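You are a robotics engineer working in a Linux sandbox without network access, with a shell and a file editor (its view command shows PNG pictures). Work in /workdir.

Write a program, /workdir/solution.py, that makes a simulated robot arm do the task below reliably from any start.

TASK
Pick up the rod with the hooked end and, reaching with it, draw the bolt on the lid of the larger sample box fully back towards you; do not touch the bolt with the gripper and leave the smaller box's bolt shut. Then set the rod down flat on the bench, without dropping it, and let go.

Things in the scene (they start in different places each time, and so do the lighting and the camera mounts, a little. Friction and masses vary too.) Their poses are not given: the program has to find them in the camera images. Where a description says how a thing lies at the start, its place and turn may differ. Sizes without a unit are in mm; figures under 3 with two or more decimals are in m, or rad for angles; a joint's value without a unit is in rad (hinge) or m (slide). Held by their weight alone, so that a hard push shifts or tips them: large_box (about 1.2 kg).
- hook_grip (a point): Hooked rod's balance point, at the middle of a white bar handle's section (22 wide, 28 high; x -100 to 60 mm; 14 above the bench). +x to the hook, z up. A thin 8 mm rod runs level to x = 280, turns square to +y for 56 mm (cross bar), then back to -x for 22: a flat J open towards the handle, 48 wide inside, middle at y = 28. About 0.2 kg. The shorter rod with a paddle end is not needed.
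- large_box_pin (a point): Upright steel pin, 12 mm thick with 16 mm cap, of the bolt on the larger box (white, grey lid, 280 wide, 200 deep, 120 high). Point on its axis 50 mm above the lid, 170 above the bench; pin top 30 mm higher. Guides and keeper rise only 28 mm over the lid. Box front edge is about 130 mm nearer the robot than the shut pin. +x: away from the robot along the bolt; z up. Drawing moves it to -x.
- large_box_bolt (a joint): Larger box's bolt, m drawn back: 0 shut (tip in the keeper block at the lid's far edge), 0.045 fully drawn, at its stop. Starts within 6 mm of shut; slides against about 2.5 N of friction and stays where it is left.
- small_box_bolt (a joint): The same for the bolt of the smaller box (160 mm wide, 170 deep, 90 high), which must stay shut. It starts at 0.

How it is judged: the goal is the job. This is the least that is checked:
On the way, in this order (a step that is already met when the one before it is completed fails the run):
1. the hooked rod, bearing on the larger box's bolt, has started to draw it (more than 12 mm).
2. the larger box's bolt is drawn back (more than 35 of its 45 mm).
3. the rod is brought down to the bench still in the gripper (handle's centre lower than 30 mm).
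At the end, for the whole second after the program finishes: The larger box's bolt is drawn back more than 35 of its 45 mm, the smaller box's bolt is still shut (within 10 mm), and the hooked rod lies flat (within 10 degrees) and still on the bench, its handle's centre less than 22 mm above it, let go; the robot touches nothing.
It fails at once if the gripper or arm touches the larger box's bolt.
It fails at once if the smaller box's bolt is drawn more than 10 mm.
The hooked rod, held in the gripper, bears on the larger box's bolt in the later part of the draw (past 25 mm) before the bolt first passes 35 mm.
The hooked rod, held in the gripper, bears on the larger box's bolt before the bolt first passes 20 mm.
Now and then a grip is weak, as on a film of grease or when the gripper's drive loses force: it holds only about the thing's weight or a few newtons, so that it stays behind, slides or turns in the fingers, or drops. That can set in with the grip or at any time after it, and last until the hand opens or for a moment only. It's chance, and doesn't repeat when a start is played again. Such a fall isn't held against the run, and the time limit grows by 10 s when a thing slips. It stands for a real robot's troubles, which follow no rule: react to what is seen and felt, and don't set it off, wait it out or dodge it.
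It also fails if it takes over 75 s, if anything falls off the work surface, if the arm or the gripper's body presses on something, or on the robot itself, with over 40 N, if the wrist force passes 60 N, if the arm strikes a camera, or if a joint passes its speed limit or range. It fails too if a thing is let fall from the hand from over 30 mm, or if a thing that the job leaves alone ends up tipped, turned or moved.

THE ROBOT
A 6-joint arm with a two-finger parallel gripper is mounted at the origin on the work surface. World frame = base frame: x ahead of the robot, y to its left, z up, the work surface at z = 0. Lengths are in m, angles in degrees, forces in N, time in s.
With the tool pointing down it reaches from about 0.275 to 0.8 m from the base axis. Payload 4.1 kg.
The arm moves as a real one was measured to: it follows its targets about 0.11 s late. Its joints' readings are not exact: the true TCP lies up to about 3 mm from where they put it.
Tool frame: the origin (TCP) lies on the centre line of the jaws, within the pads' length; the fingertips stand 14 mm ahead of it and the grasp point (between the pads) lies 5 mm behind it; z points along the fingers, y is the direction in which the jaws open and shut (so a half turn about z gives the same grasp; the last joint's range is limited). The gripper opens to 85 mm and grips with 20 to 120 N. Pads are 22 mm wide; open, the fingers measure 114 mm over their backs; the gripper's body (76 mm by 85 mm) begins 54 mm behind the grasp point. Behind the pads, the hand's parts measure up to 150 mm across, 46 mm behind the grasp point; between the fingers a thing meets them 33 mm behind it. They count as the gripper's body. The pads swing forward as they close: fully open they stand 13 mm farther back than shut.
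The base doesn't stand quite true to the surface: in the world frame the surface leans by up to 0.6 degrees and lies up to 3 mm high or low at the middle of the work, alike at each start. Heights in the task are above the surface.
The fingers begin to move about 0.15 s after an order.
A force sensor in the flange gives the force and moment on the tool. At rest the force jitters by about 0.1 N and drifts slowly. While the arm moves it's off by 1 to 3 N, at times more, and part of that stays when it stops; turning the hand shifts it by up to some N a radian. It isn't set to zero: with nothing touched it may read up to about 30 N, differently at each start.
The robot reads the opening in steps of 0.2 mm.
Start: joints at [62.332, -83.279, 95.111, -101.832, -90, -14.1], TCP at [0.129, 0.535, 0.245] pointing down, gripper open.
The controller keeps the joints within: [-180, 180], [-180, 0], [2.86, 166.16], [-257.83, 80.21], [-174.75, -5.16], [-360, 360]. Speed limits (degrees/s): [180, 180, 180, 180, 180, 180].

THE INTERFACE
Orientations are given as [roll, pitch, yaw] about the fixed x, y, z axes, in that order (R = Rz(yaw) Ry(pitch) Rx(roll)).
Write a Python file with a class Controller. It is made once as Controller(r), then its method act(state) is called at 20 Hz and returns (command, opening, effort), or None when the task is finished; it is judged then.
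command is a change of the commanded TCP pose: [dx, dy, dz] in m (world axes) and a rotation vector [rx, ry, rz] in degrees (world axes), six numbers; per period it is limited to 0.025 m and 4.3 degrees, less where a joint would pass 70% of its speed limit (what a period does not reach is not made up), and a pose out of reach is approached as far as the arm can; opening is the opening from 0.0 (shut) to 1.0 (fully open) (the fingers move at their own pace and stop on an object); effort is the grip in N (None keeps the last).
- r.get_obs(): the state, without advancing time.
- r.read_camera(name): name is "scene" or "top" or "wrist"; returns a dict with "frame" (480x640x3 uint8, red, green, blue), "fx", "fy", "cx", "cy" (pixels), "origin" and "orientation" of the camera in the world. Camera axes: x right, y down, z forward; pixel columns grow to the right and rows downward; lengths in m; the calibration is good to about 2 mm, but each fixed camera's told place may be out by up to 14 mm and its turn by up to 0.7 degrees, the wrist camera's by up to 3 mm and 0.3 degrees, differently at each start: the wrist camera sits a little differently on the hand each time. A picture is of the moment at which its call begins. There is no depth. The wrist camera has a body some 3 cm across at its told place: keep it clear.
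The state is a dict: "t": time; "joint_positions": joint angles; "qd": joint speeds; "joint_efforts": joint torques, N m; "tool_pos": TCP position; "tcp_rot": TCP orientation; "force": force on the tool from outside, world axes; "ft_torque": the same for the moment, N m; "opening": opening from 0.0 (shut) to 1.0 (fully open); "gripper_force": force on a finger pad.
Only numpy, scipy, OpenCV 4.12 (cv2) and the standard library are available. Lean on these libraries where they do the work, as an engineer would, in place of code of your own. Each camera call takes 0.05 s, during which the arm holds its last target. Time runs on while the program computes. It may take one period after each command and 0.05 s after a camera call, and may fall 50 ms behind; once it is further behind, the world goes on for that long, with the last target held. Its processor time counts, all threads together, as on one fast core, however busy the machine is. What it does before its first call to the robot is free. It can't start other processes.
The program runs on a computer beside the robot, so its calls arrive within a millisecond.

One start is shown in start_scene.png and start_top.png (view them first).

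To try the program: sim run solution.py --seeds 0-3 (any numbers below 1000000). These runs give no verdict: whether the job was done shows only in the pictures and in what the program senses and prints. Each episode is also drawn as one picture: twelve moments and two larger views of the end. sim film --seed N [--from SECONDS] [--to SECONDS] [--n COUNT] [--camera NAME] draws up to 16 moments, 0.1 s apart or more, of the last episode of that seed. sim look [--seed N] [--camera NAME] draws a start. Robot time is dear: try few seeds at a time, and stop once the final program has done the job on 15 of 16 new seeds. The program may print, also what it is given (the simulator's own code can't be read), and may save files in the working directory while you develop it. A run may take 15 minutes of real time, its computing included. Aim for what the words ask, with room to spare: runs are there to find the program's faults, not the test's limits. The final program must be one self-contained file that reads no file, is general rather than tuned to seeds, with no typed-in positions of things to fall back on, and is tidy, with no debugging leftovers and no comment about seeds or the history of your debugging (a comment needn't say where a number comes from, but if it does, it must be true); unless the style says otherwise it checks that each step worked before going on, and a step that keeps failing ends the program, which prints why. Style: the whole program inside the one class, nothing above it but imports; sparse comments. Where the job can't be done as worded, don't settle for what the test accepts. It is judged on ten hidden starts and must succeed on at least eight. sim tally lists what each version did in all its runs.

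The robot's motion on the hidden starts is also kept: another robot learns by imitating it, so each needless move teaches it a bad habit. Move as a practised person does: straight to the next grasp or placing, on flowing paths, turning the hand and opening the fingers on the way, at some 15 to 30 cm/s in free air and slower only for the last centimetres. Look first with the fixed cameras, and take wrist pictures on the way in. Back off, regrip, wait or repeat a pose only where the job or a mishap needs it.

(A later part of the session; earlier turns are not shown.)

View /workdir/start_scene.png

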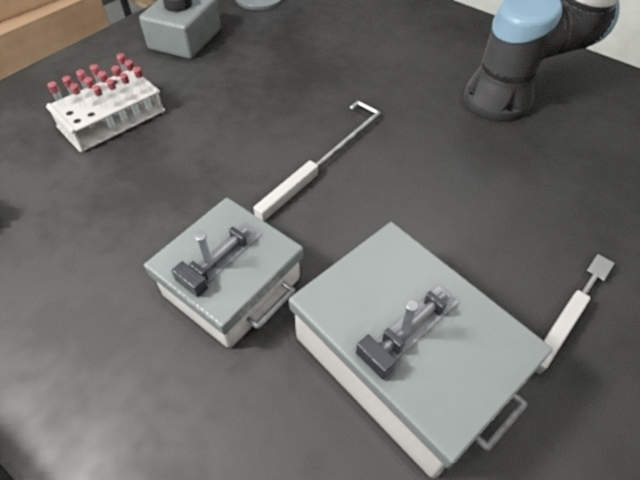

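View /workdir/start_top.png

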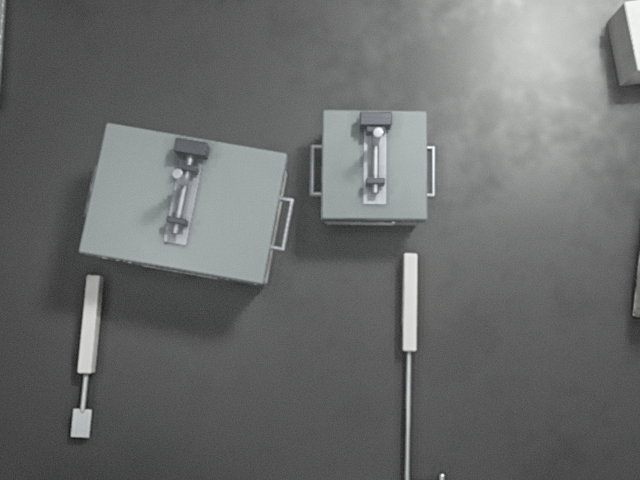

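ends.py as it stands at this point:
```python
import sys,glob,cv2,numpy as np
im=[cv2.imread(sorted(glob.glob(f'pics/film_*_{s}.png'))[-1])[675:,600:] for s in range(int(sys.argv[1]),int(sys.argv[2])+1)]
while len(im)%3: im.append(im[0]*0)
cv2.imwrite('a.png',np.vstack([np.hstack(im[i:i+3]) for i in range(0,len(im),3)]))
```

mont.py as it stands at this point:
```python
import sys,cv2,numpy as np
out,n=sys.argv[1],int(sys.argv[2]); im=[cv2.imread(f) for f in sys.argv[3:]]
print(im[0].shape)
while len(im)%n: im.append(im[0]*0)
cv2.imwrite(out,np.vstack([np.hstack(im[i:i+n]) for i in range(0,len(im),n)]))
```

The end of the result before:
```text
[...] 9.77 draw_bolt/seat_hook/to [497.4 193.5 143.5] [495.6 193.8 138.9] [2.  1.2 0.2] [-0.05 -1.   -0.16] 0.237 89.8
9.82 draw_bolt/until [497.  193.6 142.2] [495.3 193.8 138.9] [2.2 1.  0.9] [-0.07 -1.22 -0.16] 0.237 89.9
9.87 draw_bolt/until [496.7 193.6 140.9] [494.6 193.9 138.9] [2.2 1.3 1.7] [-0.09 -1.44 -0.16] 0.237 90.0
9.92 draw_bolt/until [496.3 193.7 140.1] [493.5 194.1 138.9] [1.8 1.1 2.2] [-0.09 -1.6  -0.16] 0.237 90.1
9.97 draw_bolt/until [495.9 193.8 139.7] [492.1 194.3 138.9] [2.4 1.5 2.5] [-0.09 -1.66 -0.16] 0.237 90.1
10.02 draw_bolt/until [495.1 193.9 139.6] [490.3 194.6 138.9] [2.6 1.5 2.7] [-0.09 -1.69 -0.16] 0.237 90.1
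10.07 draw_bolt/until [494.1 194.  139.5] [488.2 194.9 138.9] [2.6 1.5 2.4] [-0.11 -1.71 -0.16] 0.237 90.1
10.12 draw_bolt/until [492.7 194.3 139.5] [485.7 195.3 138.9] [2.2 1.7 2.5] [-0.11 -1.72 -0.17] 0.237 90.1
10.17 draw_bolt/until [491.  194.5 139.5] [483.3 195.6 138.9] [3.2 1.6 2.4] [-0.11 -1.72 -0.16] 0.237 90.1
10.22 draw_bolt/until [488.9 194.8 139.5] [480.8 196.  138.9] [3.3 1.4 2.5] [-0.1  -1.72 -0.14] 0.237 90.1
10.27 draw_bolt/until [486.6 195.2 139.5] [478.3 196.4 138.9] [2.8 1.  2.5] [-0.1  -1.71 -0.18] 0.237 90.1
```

```bash
cd /workdir; md5sum solution.py; sim run solution.py --seeds 300-307 | grep -v 'drawn, pic'; python3 ends.py 300 307
```

View /workdir/a.png

```text
29fb9def1ad3f1f4920f09f3ce5262f2  solution.py
seed 300: ran (16.52 s, 0.37 s of it while the program computed)
  peaks (forces smoothed over 0.04 s; joint_speed as a share of its limit): {'wrist_N': 6.94, 'joint_speed': 0.45}
  printed:
    Done: bolt drawn 45 mm, rod on the bench.
seed 301: ran (17.34 s, 0.34 s of it while the program computed)
  peaks (forces smoothed over 0.04 s; joint_speed as a share of its limit): {'wrist_N': 7.08, 'joint_speed': 0.42}
  printed:
    Done: bolt drawn 43 mm, rod on the bench.
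seed 302: ran (17.79 s, 0.34 s of it while the program computed)
  peaks (forces smoothed over 0.04 s; joint_speed as a share of its limit): {'wrist_N': 10.57, 'joint_speed': 0.44}
  printed:
    Done: bolt drawn 44 mm, rod on the bench.
seed 303: ran (17.09 s, 0.34 s of it while the program computed)
  peaks (forces smoothed over 0.04 s; joint_speed as a share of its limit): {'wrist_N': 7.05, 'joint_speed': 0.43}
  printed:
    Done: bolt drawn 45 mm, rod on the bench.
seed 304: ran (18.03 s, 0.43 s of it while the program computed)
  peaks (forces smoothed over 0.04 s; joint_speed as a share of its limit): {'wrist_N': 9.76, 'joint_speed': 0.65}
  printed:
    Done: bolt drawn 44 mm, rod on the bench.
seed 305: ran (19.32 s, 0.72 s of it while the program computed)
  peaks (forces smoothed over 0.04 s; joint_speed as a share of its limit): {'wrist_N': 7.93, 'joint_speed': 0.43}
  printed:
    At 13.0 s: the rod may have shifted; lowering it with care.
    Done: bolt drawn 44 mm, rod on the bench.
seed 306: ran (16.82 s, 0.37 s of it while the program computed)
  peaks (forces smoothed over 0.04 s; joint_speed as a share of its limit): {'wrist_N': 9.07, 'joint_speed': 0.48}
  printed:
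    Done: bolt drawn 45 mm, rod on the bench.
seed 307: ran (26.27 s, 1.22 s of it while the program computed)
  peaks (forces smoothed over 0.04 s; joint_speed as a share of its limit): {'wrist_N': 9.94, 'joint_speed': 0.42}
  printed:
    At 5.2 s: the rod hangs askew in the fingers.
    At 8.2 s: the rod may have shifted; lowering it with care.
    Done: bolt drawn 45 mm, rod on the bench.
8 run
```

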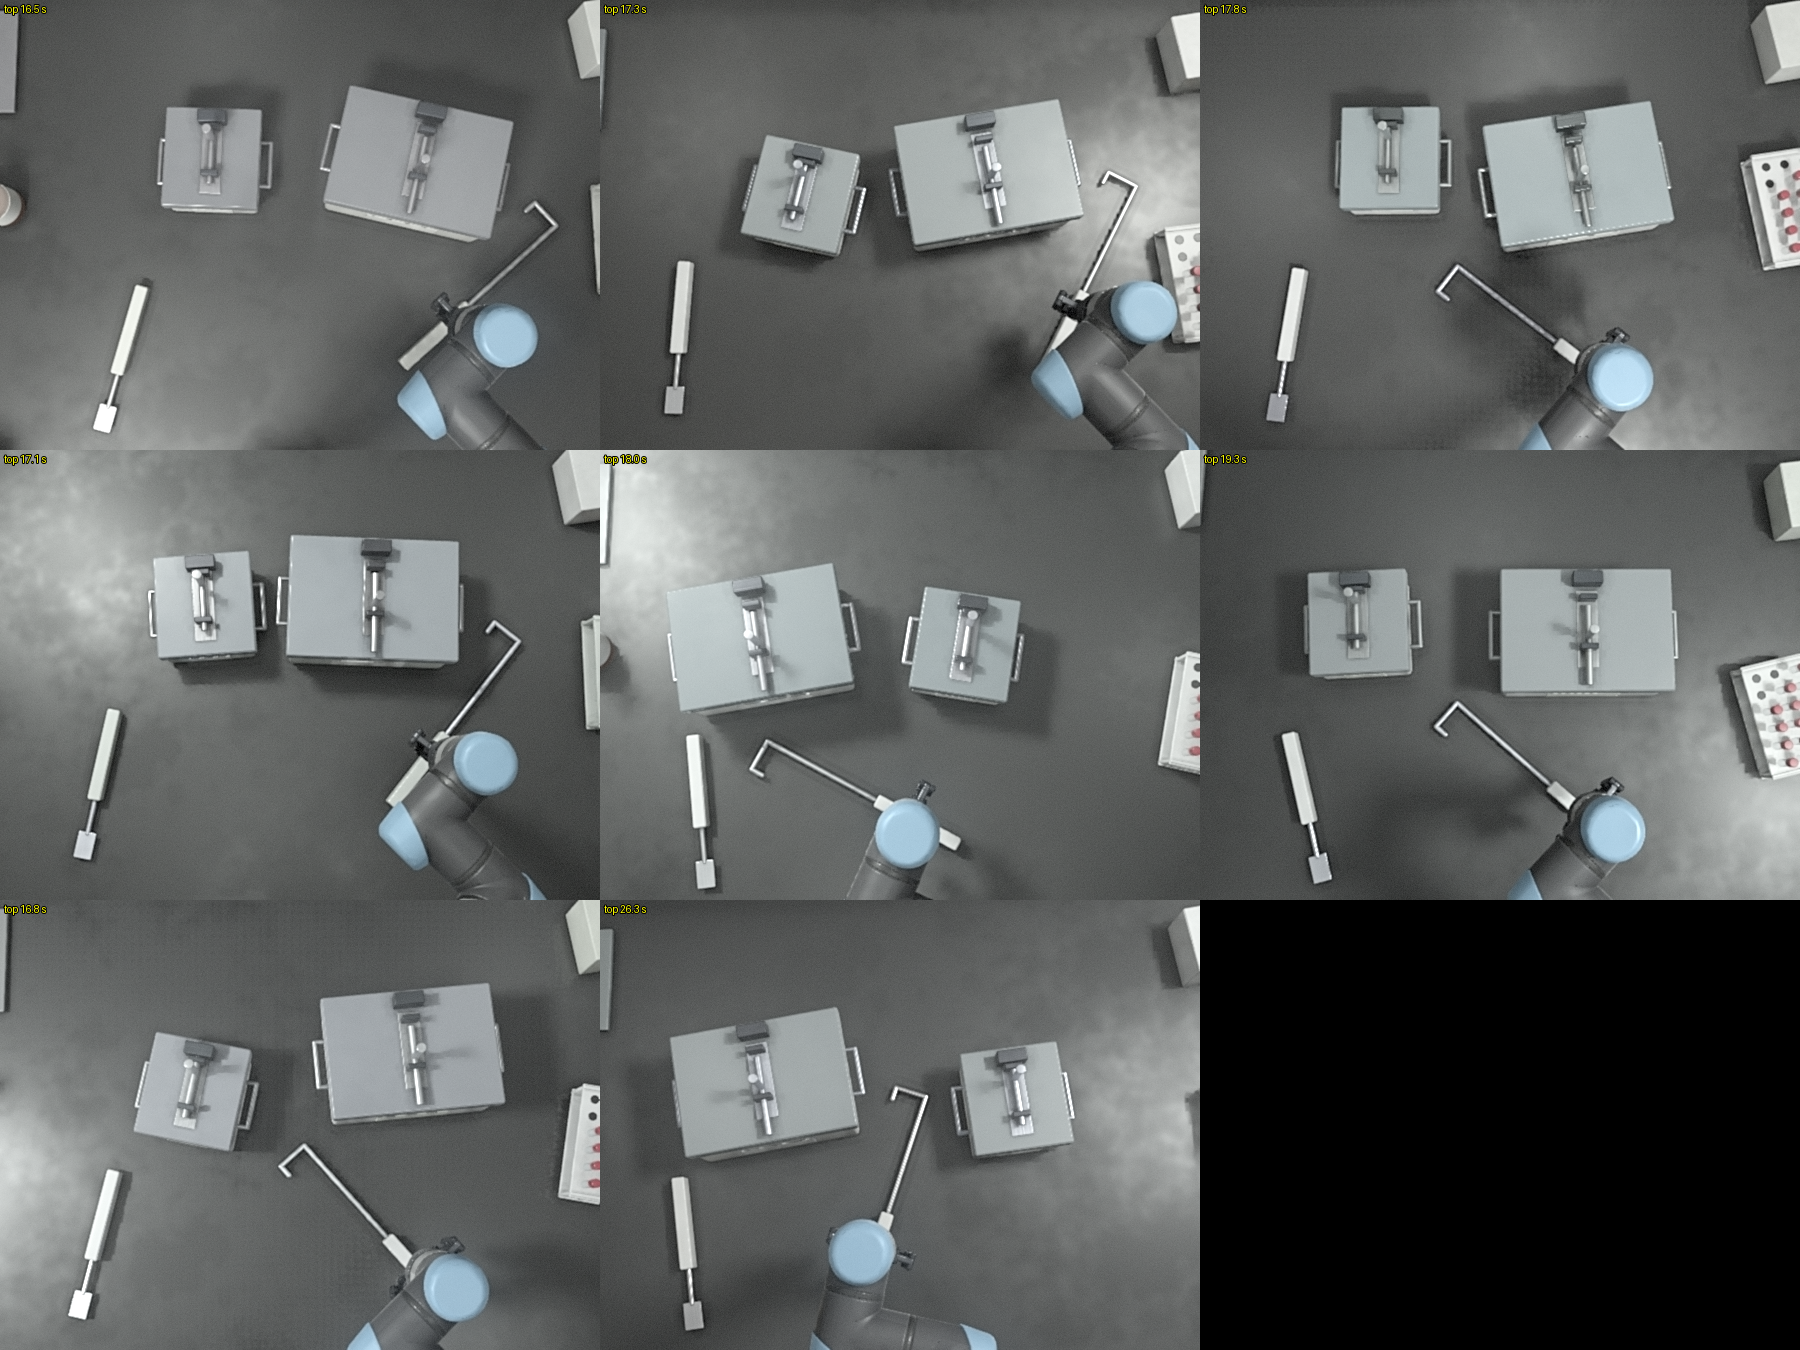

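```bash
cd /workdir; f=$(sim film --seed 307 --from 4.4 --to 6.6 --n 12 --camera wrist | grep -o '/workdir.*png'); g=$(sim film --seed 305 --from 5 --to 14 --n 12 --camera wrist| grep -o '/workdir.*png'); python3 mont.py b.png 1 $f $g; sim run solution.py --seeds 308-315 | grep -v 'drawn, pic'; python3 ends.py 308 315
```

View /workdir/b.png

View /workdir/a.png

```text
(675, 1200, 3)
seed 308: ran (17.77 s, 0.33 s of it while the program computed)
  peaks (forces smoothed over 0.04 s; joint_speed as a share of its limit): {'wrist_N': 7.46, 'joint_speed': 0.42}
  printed:
    Done: bolt drawn 45 mm, rod on the bench.
seed 309: ran (17.03 s, 0.33 s of it while the program computed)
  peaks (forces smoothed over 0.04 s; joint_speed as a share of its limit): {'wrist_N': 7.32, 'joint_speed': 0.44}
  printed:
    Done: bolt drawn 45 mm, rod on the bench.
seed 310: ran (16.95 s, 0.35 s of it while the program computed)
  peaks (forces smoothed over 0.04 s; joint_speed as a share of its limit): {'wrist_N': 6.78, 'joint_speed': 0.39}
  printed:
    Done: bolt drawn 44 mm, rod on the bench.
seed 311: ran (17.44 s, 0.29 s of it while the program computed)
  peaks (forces smoothed over 0.04 s; joint_speed as a share of its limit): {'wrist_N': 6.69, 'joint_speed': 0.39}
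  printed:
    At 11.4 s: the rod has shifted in the fingers.
    Done: bolt drawn 45 mm, rod on the bench.
seed 312: ran (29.82 s, 0.38 s of it while the program computed)
  peaks (forces smoothed over 0.04 s; joint_speed as a share of its limit): {'wrist_N': 16.77, 'joint_speed': 0.4}
  printed:
    At 17.4 s: the rod slipped out of the fingers.
    At 19.3 s: the rod slipped out of the fingers.
    Done: bolt drawn 43 mm, rod on the bench.
seed 313: ran (17.65 s, 0.35 s of it while the program computed)
  peaks (forces smoothed over 0.04 s; joint_speed as a share of its limit): {'wrist_N': 5.83, 'joint_speed': 0.33}
  printed:
    Done: bolt drawn 45 mm, rod on the bench.
seed 314: ran (17.01 s, 0.31 s of it while the program computed)
  peaks (forces smoothed over 0.04 s; joint_speed as a share of its limit): {'wrist_N': 8.23, 'joint_speed': 0.46}
  printed:
    Done: bolt drawn 44 mm, rod on the bench.
seed 315: ran (16.74 s, 0.34 s of it while the program computed)
  peaks (forces smoothed over 0.04 s; joint_speed as a share of its limit): {'wrist_N': 12.83, 'joint_speed': 0.58}
  printed:
    Done: bolt drawn 44 mm, rod on the bench.
8 run
```

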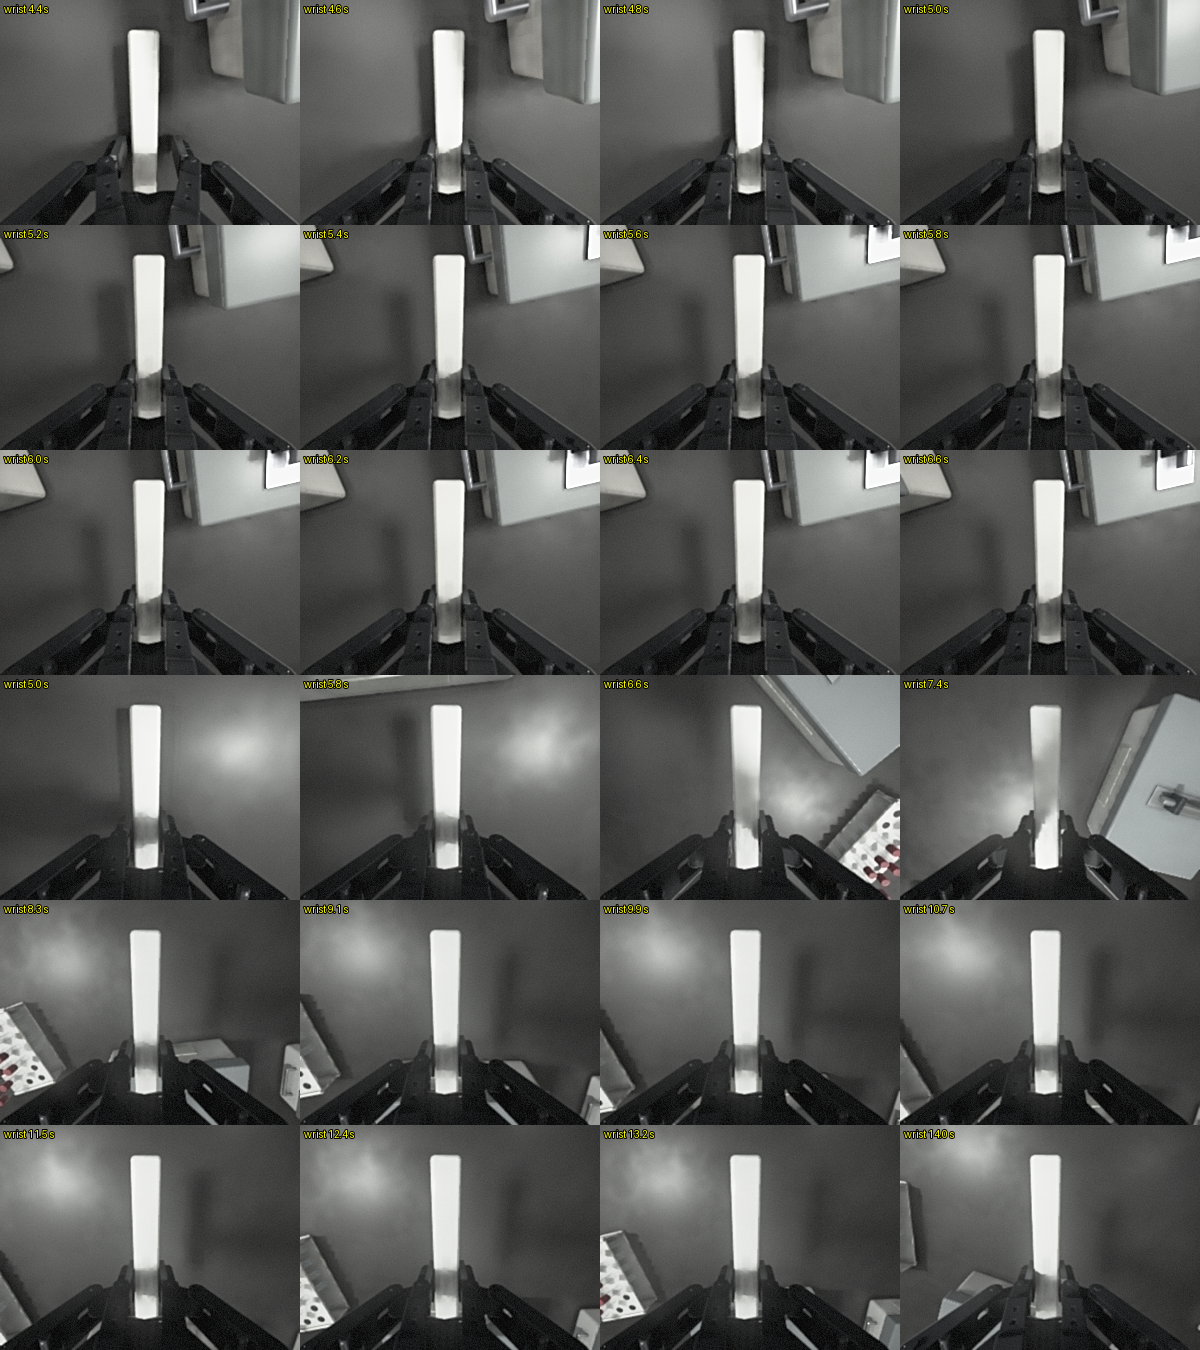

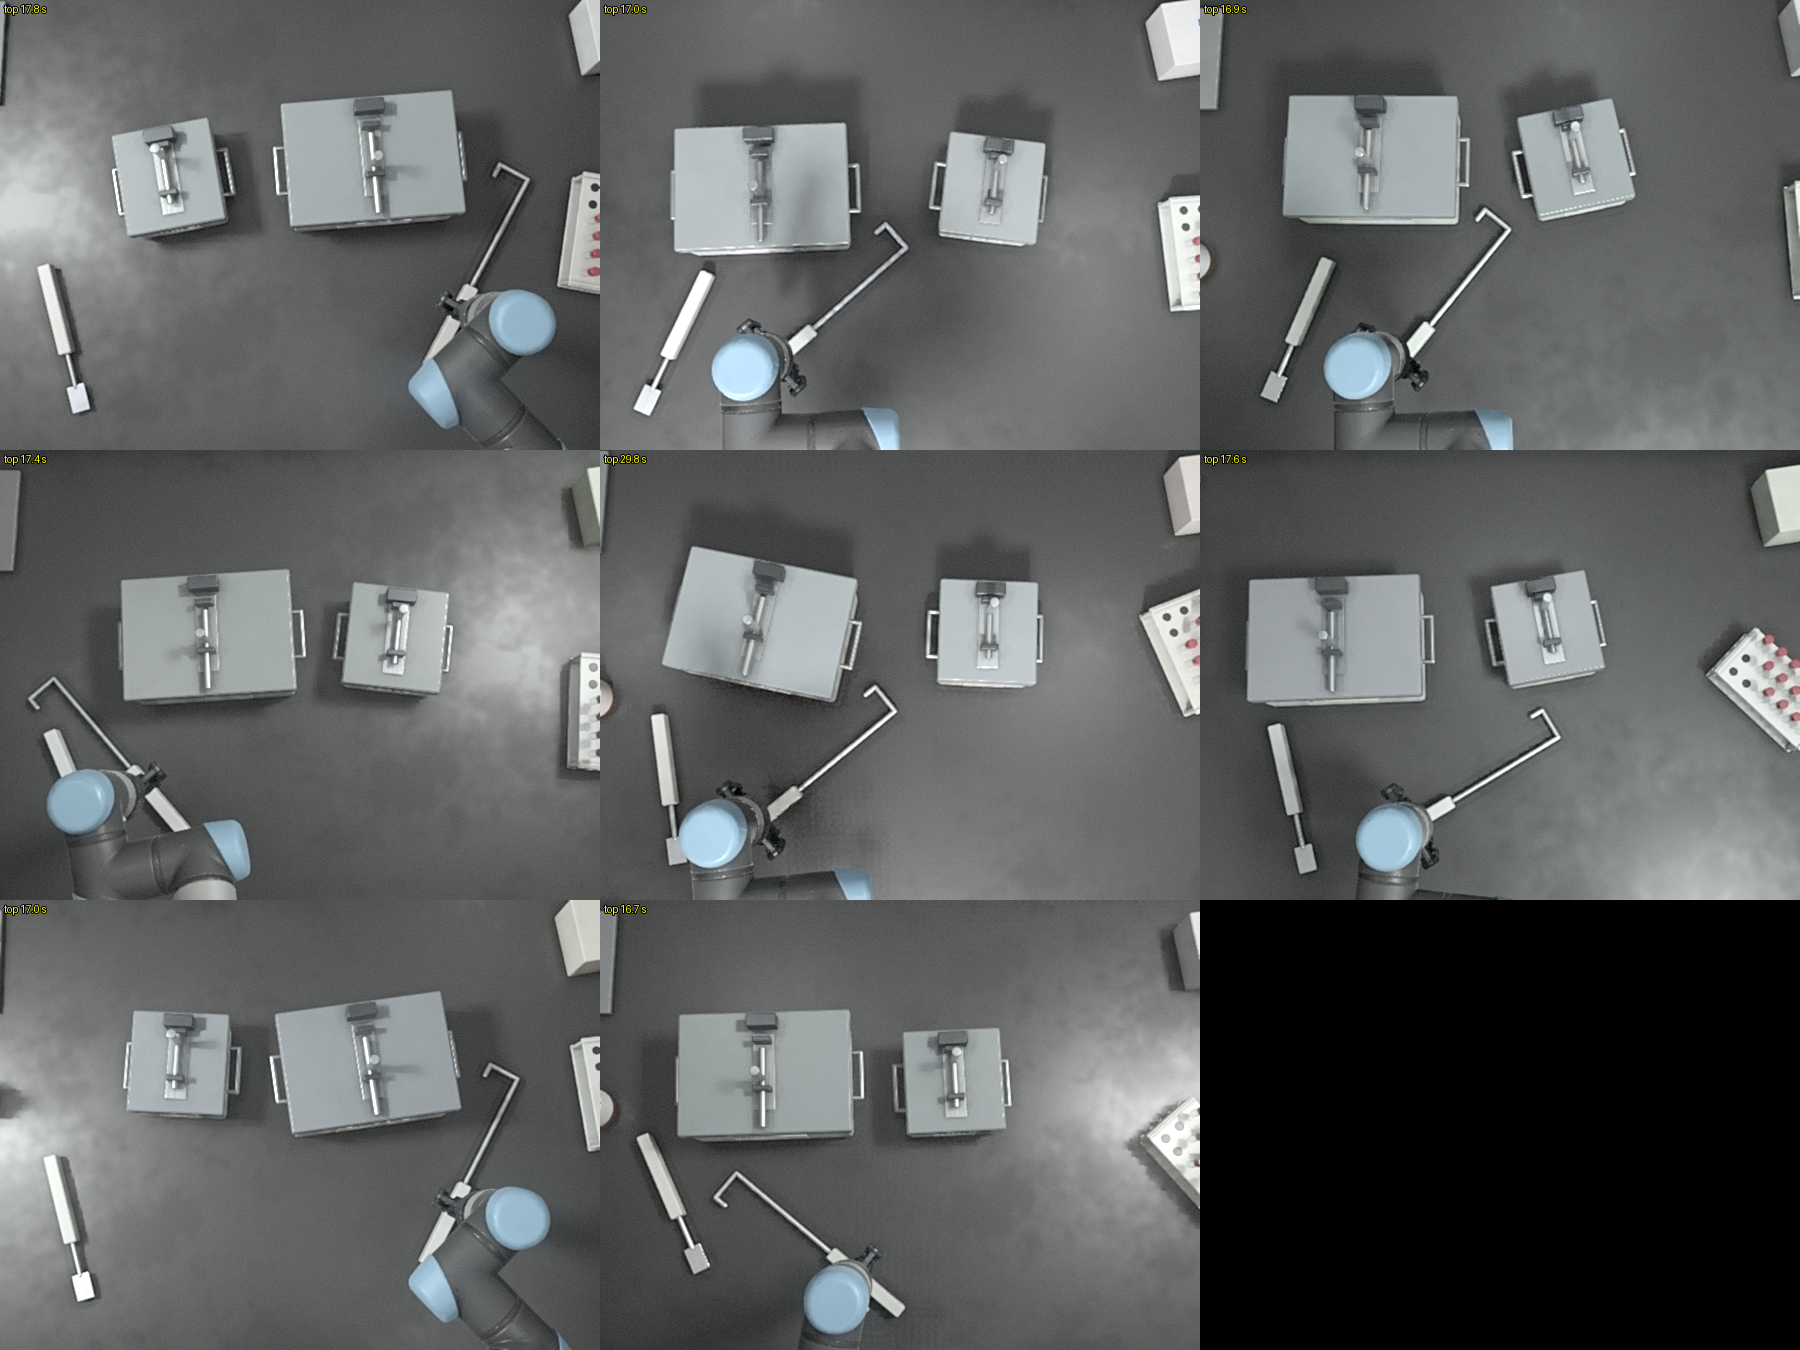

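```bash
cd /workdir; for s in 305 307 311 312; do sim run dev.py --seeds $s | grep -v -e sight -e 'drawn, pic' -e ' rod (' -e peaks; done
```

```text
seed 305: ran (18.15 s, 0.35 s of it while the program computed)
  printed:
    tag 18778_639_1429
       drawn 4.5 y 0 boxshift [0. 0.]
    0.00 pick_up
    5.10 carry_to_pin
       slip 2.7 [-0.7  1.8 -0.6] [-0.  -1.2  0. ]
       held (array([-0.0029, -0.0008, -0.0058]), array([-0. ,  0. ,  0.4])) 0.012
    8.40 draw_bolt
       drawn 44.5 y 0 boxshift [-0.5 -0.1]
       held (array([-0.0044, -0.0016, -0.0069]), array([-0. ,  0. ,  0.6])) 0.012
    12.00 set_down
       slip 5.9 [-0.9  1.5 -1.2] [-0.  -2.7  0.3]
       slip 5.4 [-1.1  1.6 -1.2] [-0.  -2.4  0.3]
       touch at 0.4 mm
    15.55 let_go
       drawn 44.5 y 0 boxshift [-0.5 -0.1]
    Done: bolt drawn 44 mm, rod on the bench.
    16.75 
1 run
seed 307: ran (26.57 s, 1.27 s of it while the program computed)
  printed:
    tag 18795_792_971
       drawn 0.5 y 2 boxshift [0. 0.]
    0.00 pick_up
    4.67 carry_to_pin
       slip inf [-0.5 -0.  -0.2] [-0.  -0.1  0.2]
    At 5.2 s: the rod hangs askew in the fingers.
    5.22 lift_clear
       drawn 0.5 y 2 boxshift [-0. -0.]
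       slip inf [-0.6 -0.  -0.1] [-0.  -0.1  0.2]
       slipped [-0.0003  0.0041 -0.0094] [-0.  -0.   0.2]
       drawn 0.5 y 2 boxshift [ 0. -0.]
       slip inf [-0.6 -0.  -0.1] [-0.  -0.1  0.2]
       slipped [-0.0002  0.0039 -0.0091] [-0.  -0.   0.1]
       slip inf [-0.6 -0.  -0.1] [-0.  -0.1  0.2]
    7.52 set_down
       drawn 0.5 y 2 boxshift [-0. -0.]
       slip inf [-0.5 -0.  -0.2] [-0.  -0.1  0.2]
       slipped [-0.0002  0.0039 -0.009 ] [-0.  -0.1  0.1]
    At 8.3 s: the rod may have shifted; lowering it with care.
       touch at 0.1 mm
    12.03 let_go
       drawn 0.5 y 2 boxshift [ 0. -0.]
    13.22 pick_up
    14.78 carry_to_pin
       slip 0.9 [-0.2  3.7 -0.5] [-0.1 -0.3 -0.1]
       held (array([ 0.0005, -0.0023, -0.0032]), array([-0.1,  0. ,  0.6])) 0.016
    17.88 draw_bolt
       drawn 45.0 y 2 boxshift [-0.5 -0.1]
       held (array([-0.0001, -0.0023, -0.0029]), array([-0.1,  0. ,  0.3])) 0.016
    21.27 set_down
       slip 1.5 [0.2 3.7 1. ] [-0.  -0.5  0.1]
       slip 1.5 [-0.1  3.6 -0.2] [-0.1 -0.8  0. ]
       touch at 1.0 mm
    23.98 let_go
       drawn 45.0 y 1 boxshift [-0.5 -0.2]
    Done: bolt drawn 45 mm, rod on the bench.
    25.18 
1 run
seed 311: ran (17.1 s, 0.3 s of it while the program computed)
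  printed:
    tag 18821_380_97
       drawn 1.0 y 1 boxshift [0. 0.]
    0.00 pick_up
    4.60 carry_to_pin
       slip 1.0 [-0.2  0.7  0.5] [-0.  -0.5 -0.1]
       held (array([-0.0033, -0.001 , -0.0073]), array([-0.,  0.,  1.])) 0.016
    7.85 draw_bolt
       drawn 45.5 y 1 boxshift [-0.1  0. ]
       held (array([-0.0027, -0.0001, -0.0058]), array([-0. ,  0. ,  0.8])) 0.012
    11.75 set_down
       slip 0.9 [-0.2  0.7 -0.6] [-0.  -0.2  0. ]
       slip 0.7 [-0.3  0.5 -0.6] [-0.   0.1 -0.2]
       touch at 1.4 mm
    14.50 let_go
       drawn 45.5 y -1 boxshift [-0.2  0.1]
    Done: bolt drawn 45 mm, rod on the bench.
    15.70 
1 run
seed 312: ran (16.62 s, 0.33 s of it while the program computed)
  printed:
    tag 18838_533_753
       drawn 4.5 y -3 boxshift [0. 0.]
    0.00 pick_up
    5.08 carry_to_pin
       slip 2.3 [-0.5  2.7 -1.9] [-0.   0.4 -0.2]
       held (array([ 0.0026,  0.001 , -0.0011]), array([-0. , -0. , -0.8])) 0.02
    8.18 draw_bolt
       drawn 42.5 y -2 boxshift [-0.2  0.3]
       held (array([ 0.0003, -0.0026, -0.0014]), array([-0. ,  0. ,  0.2])) 0.016
    11.32 set_down
       slip 1.6 [-0.3  2.6 -0.2] [-0.  -0.8 -0.2]
       slip 1.1 [-0.2  2.6  0.2] [-0.  -0.7 -0.1]
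       touch at 1.6 mm
    14.03 let_go
       drawn 42.5 y -3 boxshift [-0.3  0. ]
    Done: bolt drawn 42 mm, rod on the bench.
    15.22 
1 run
```

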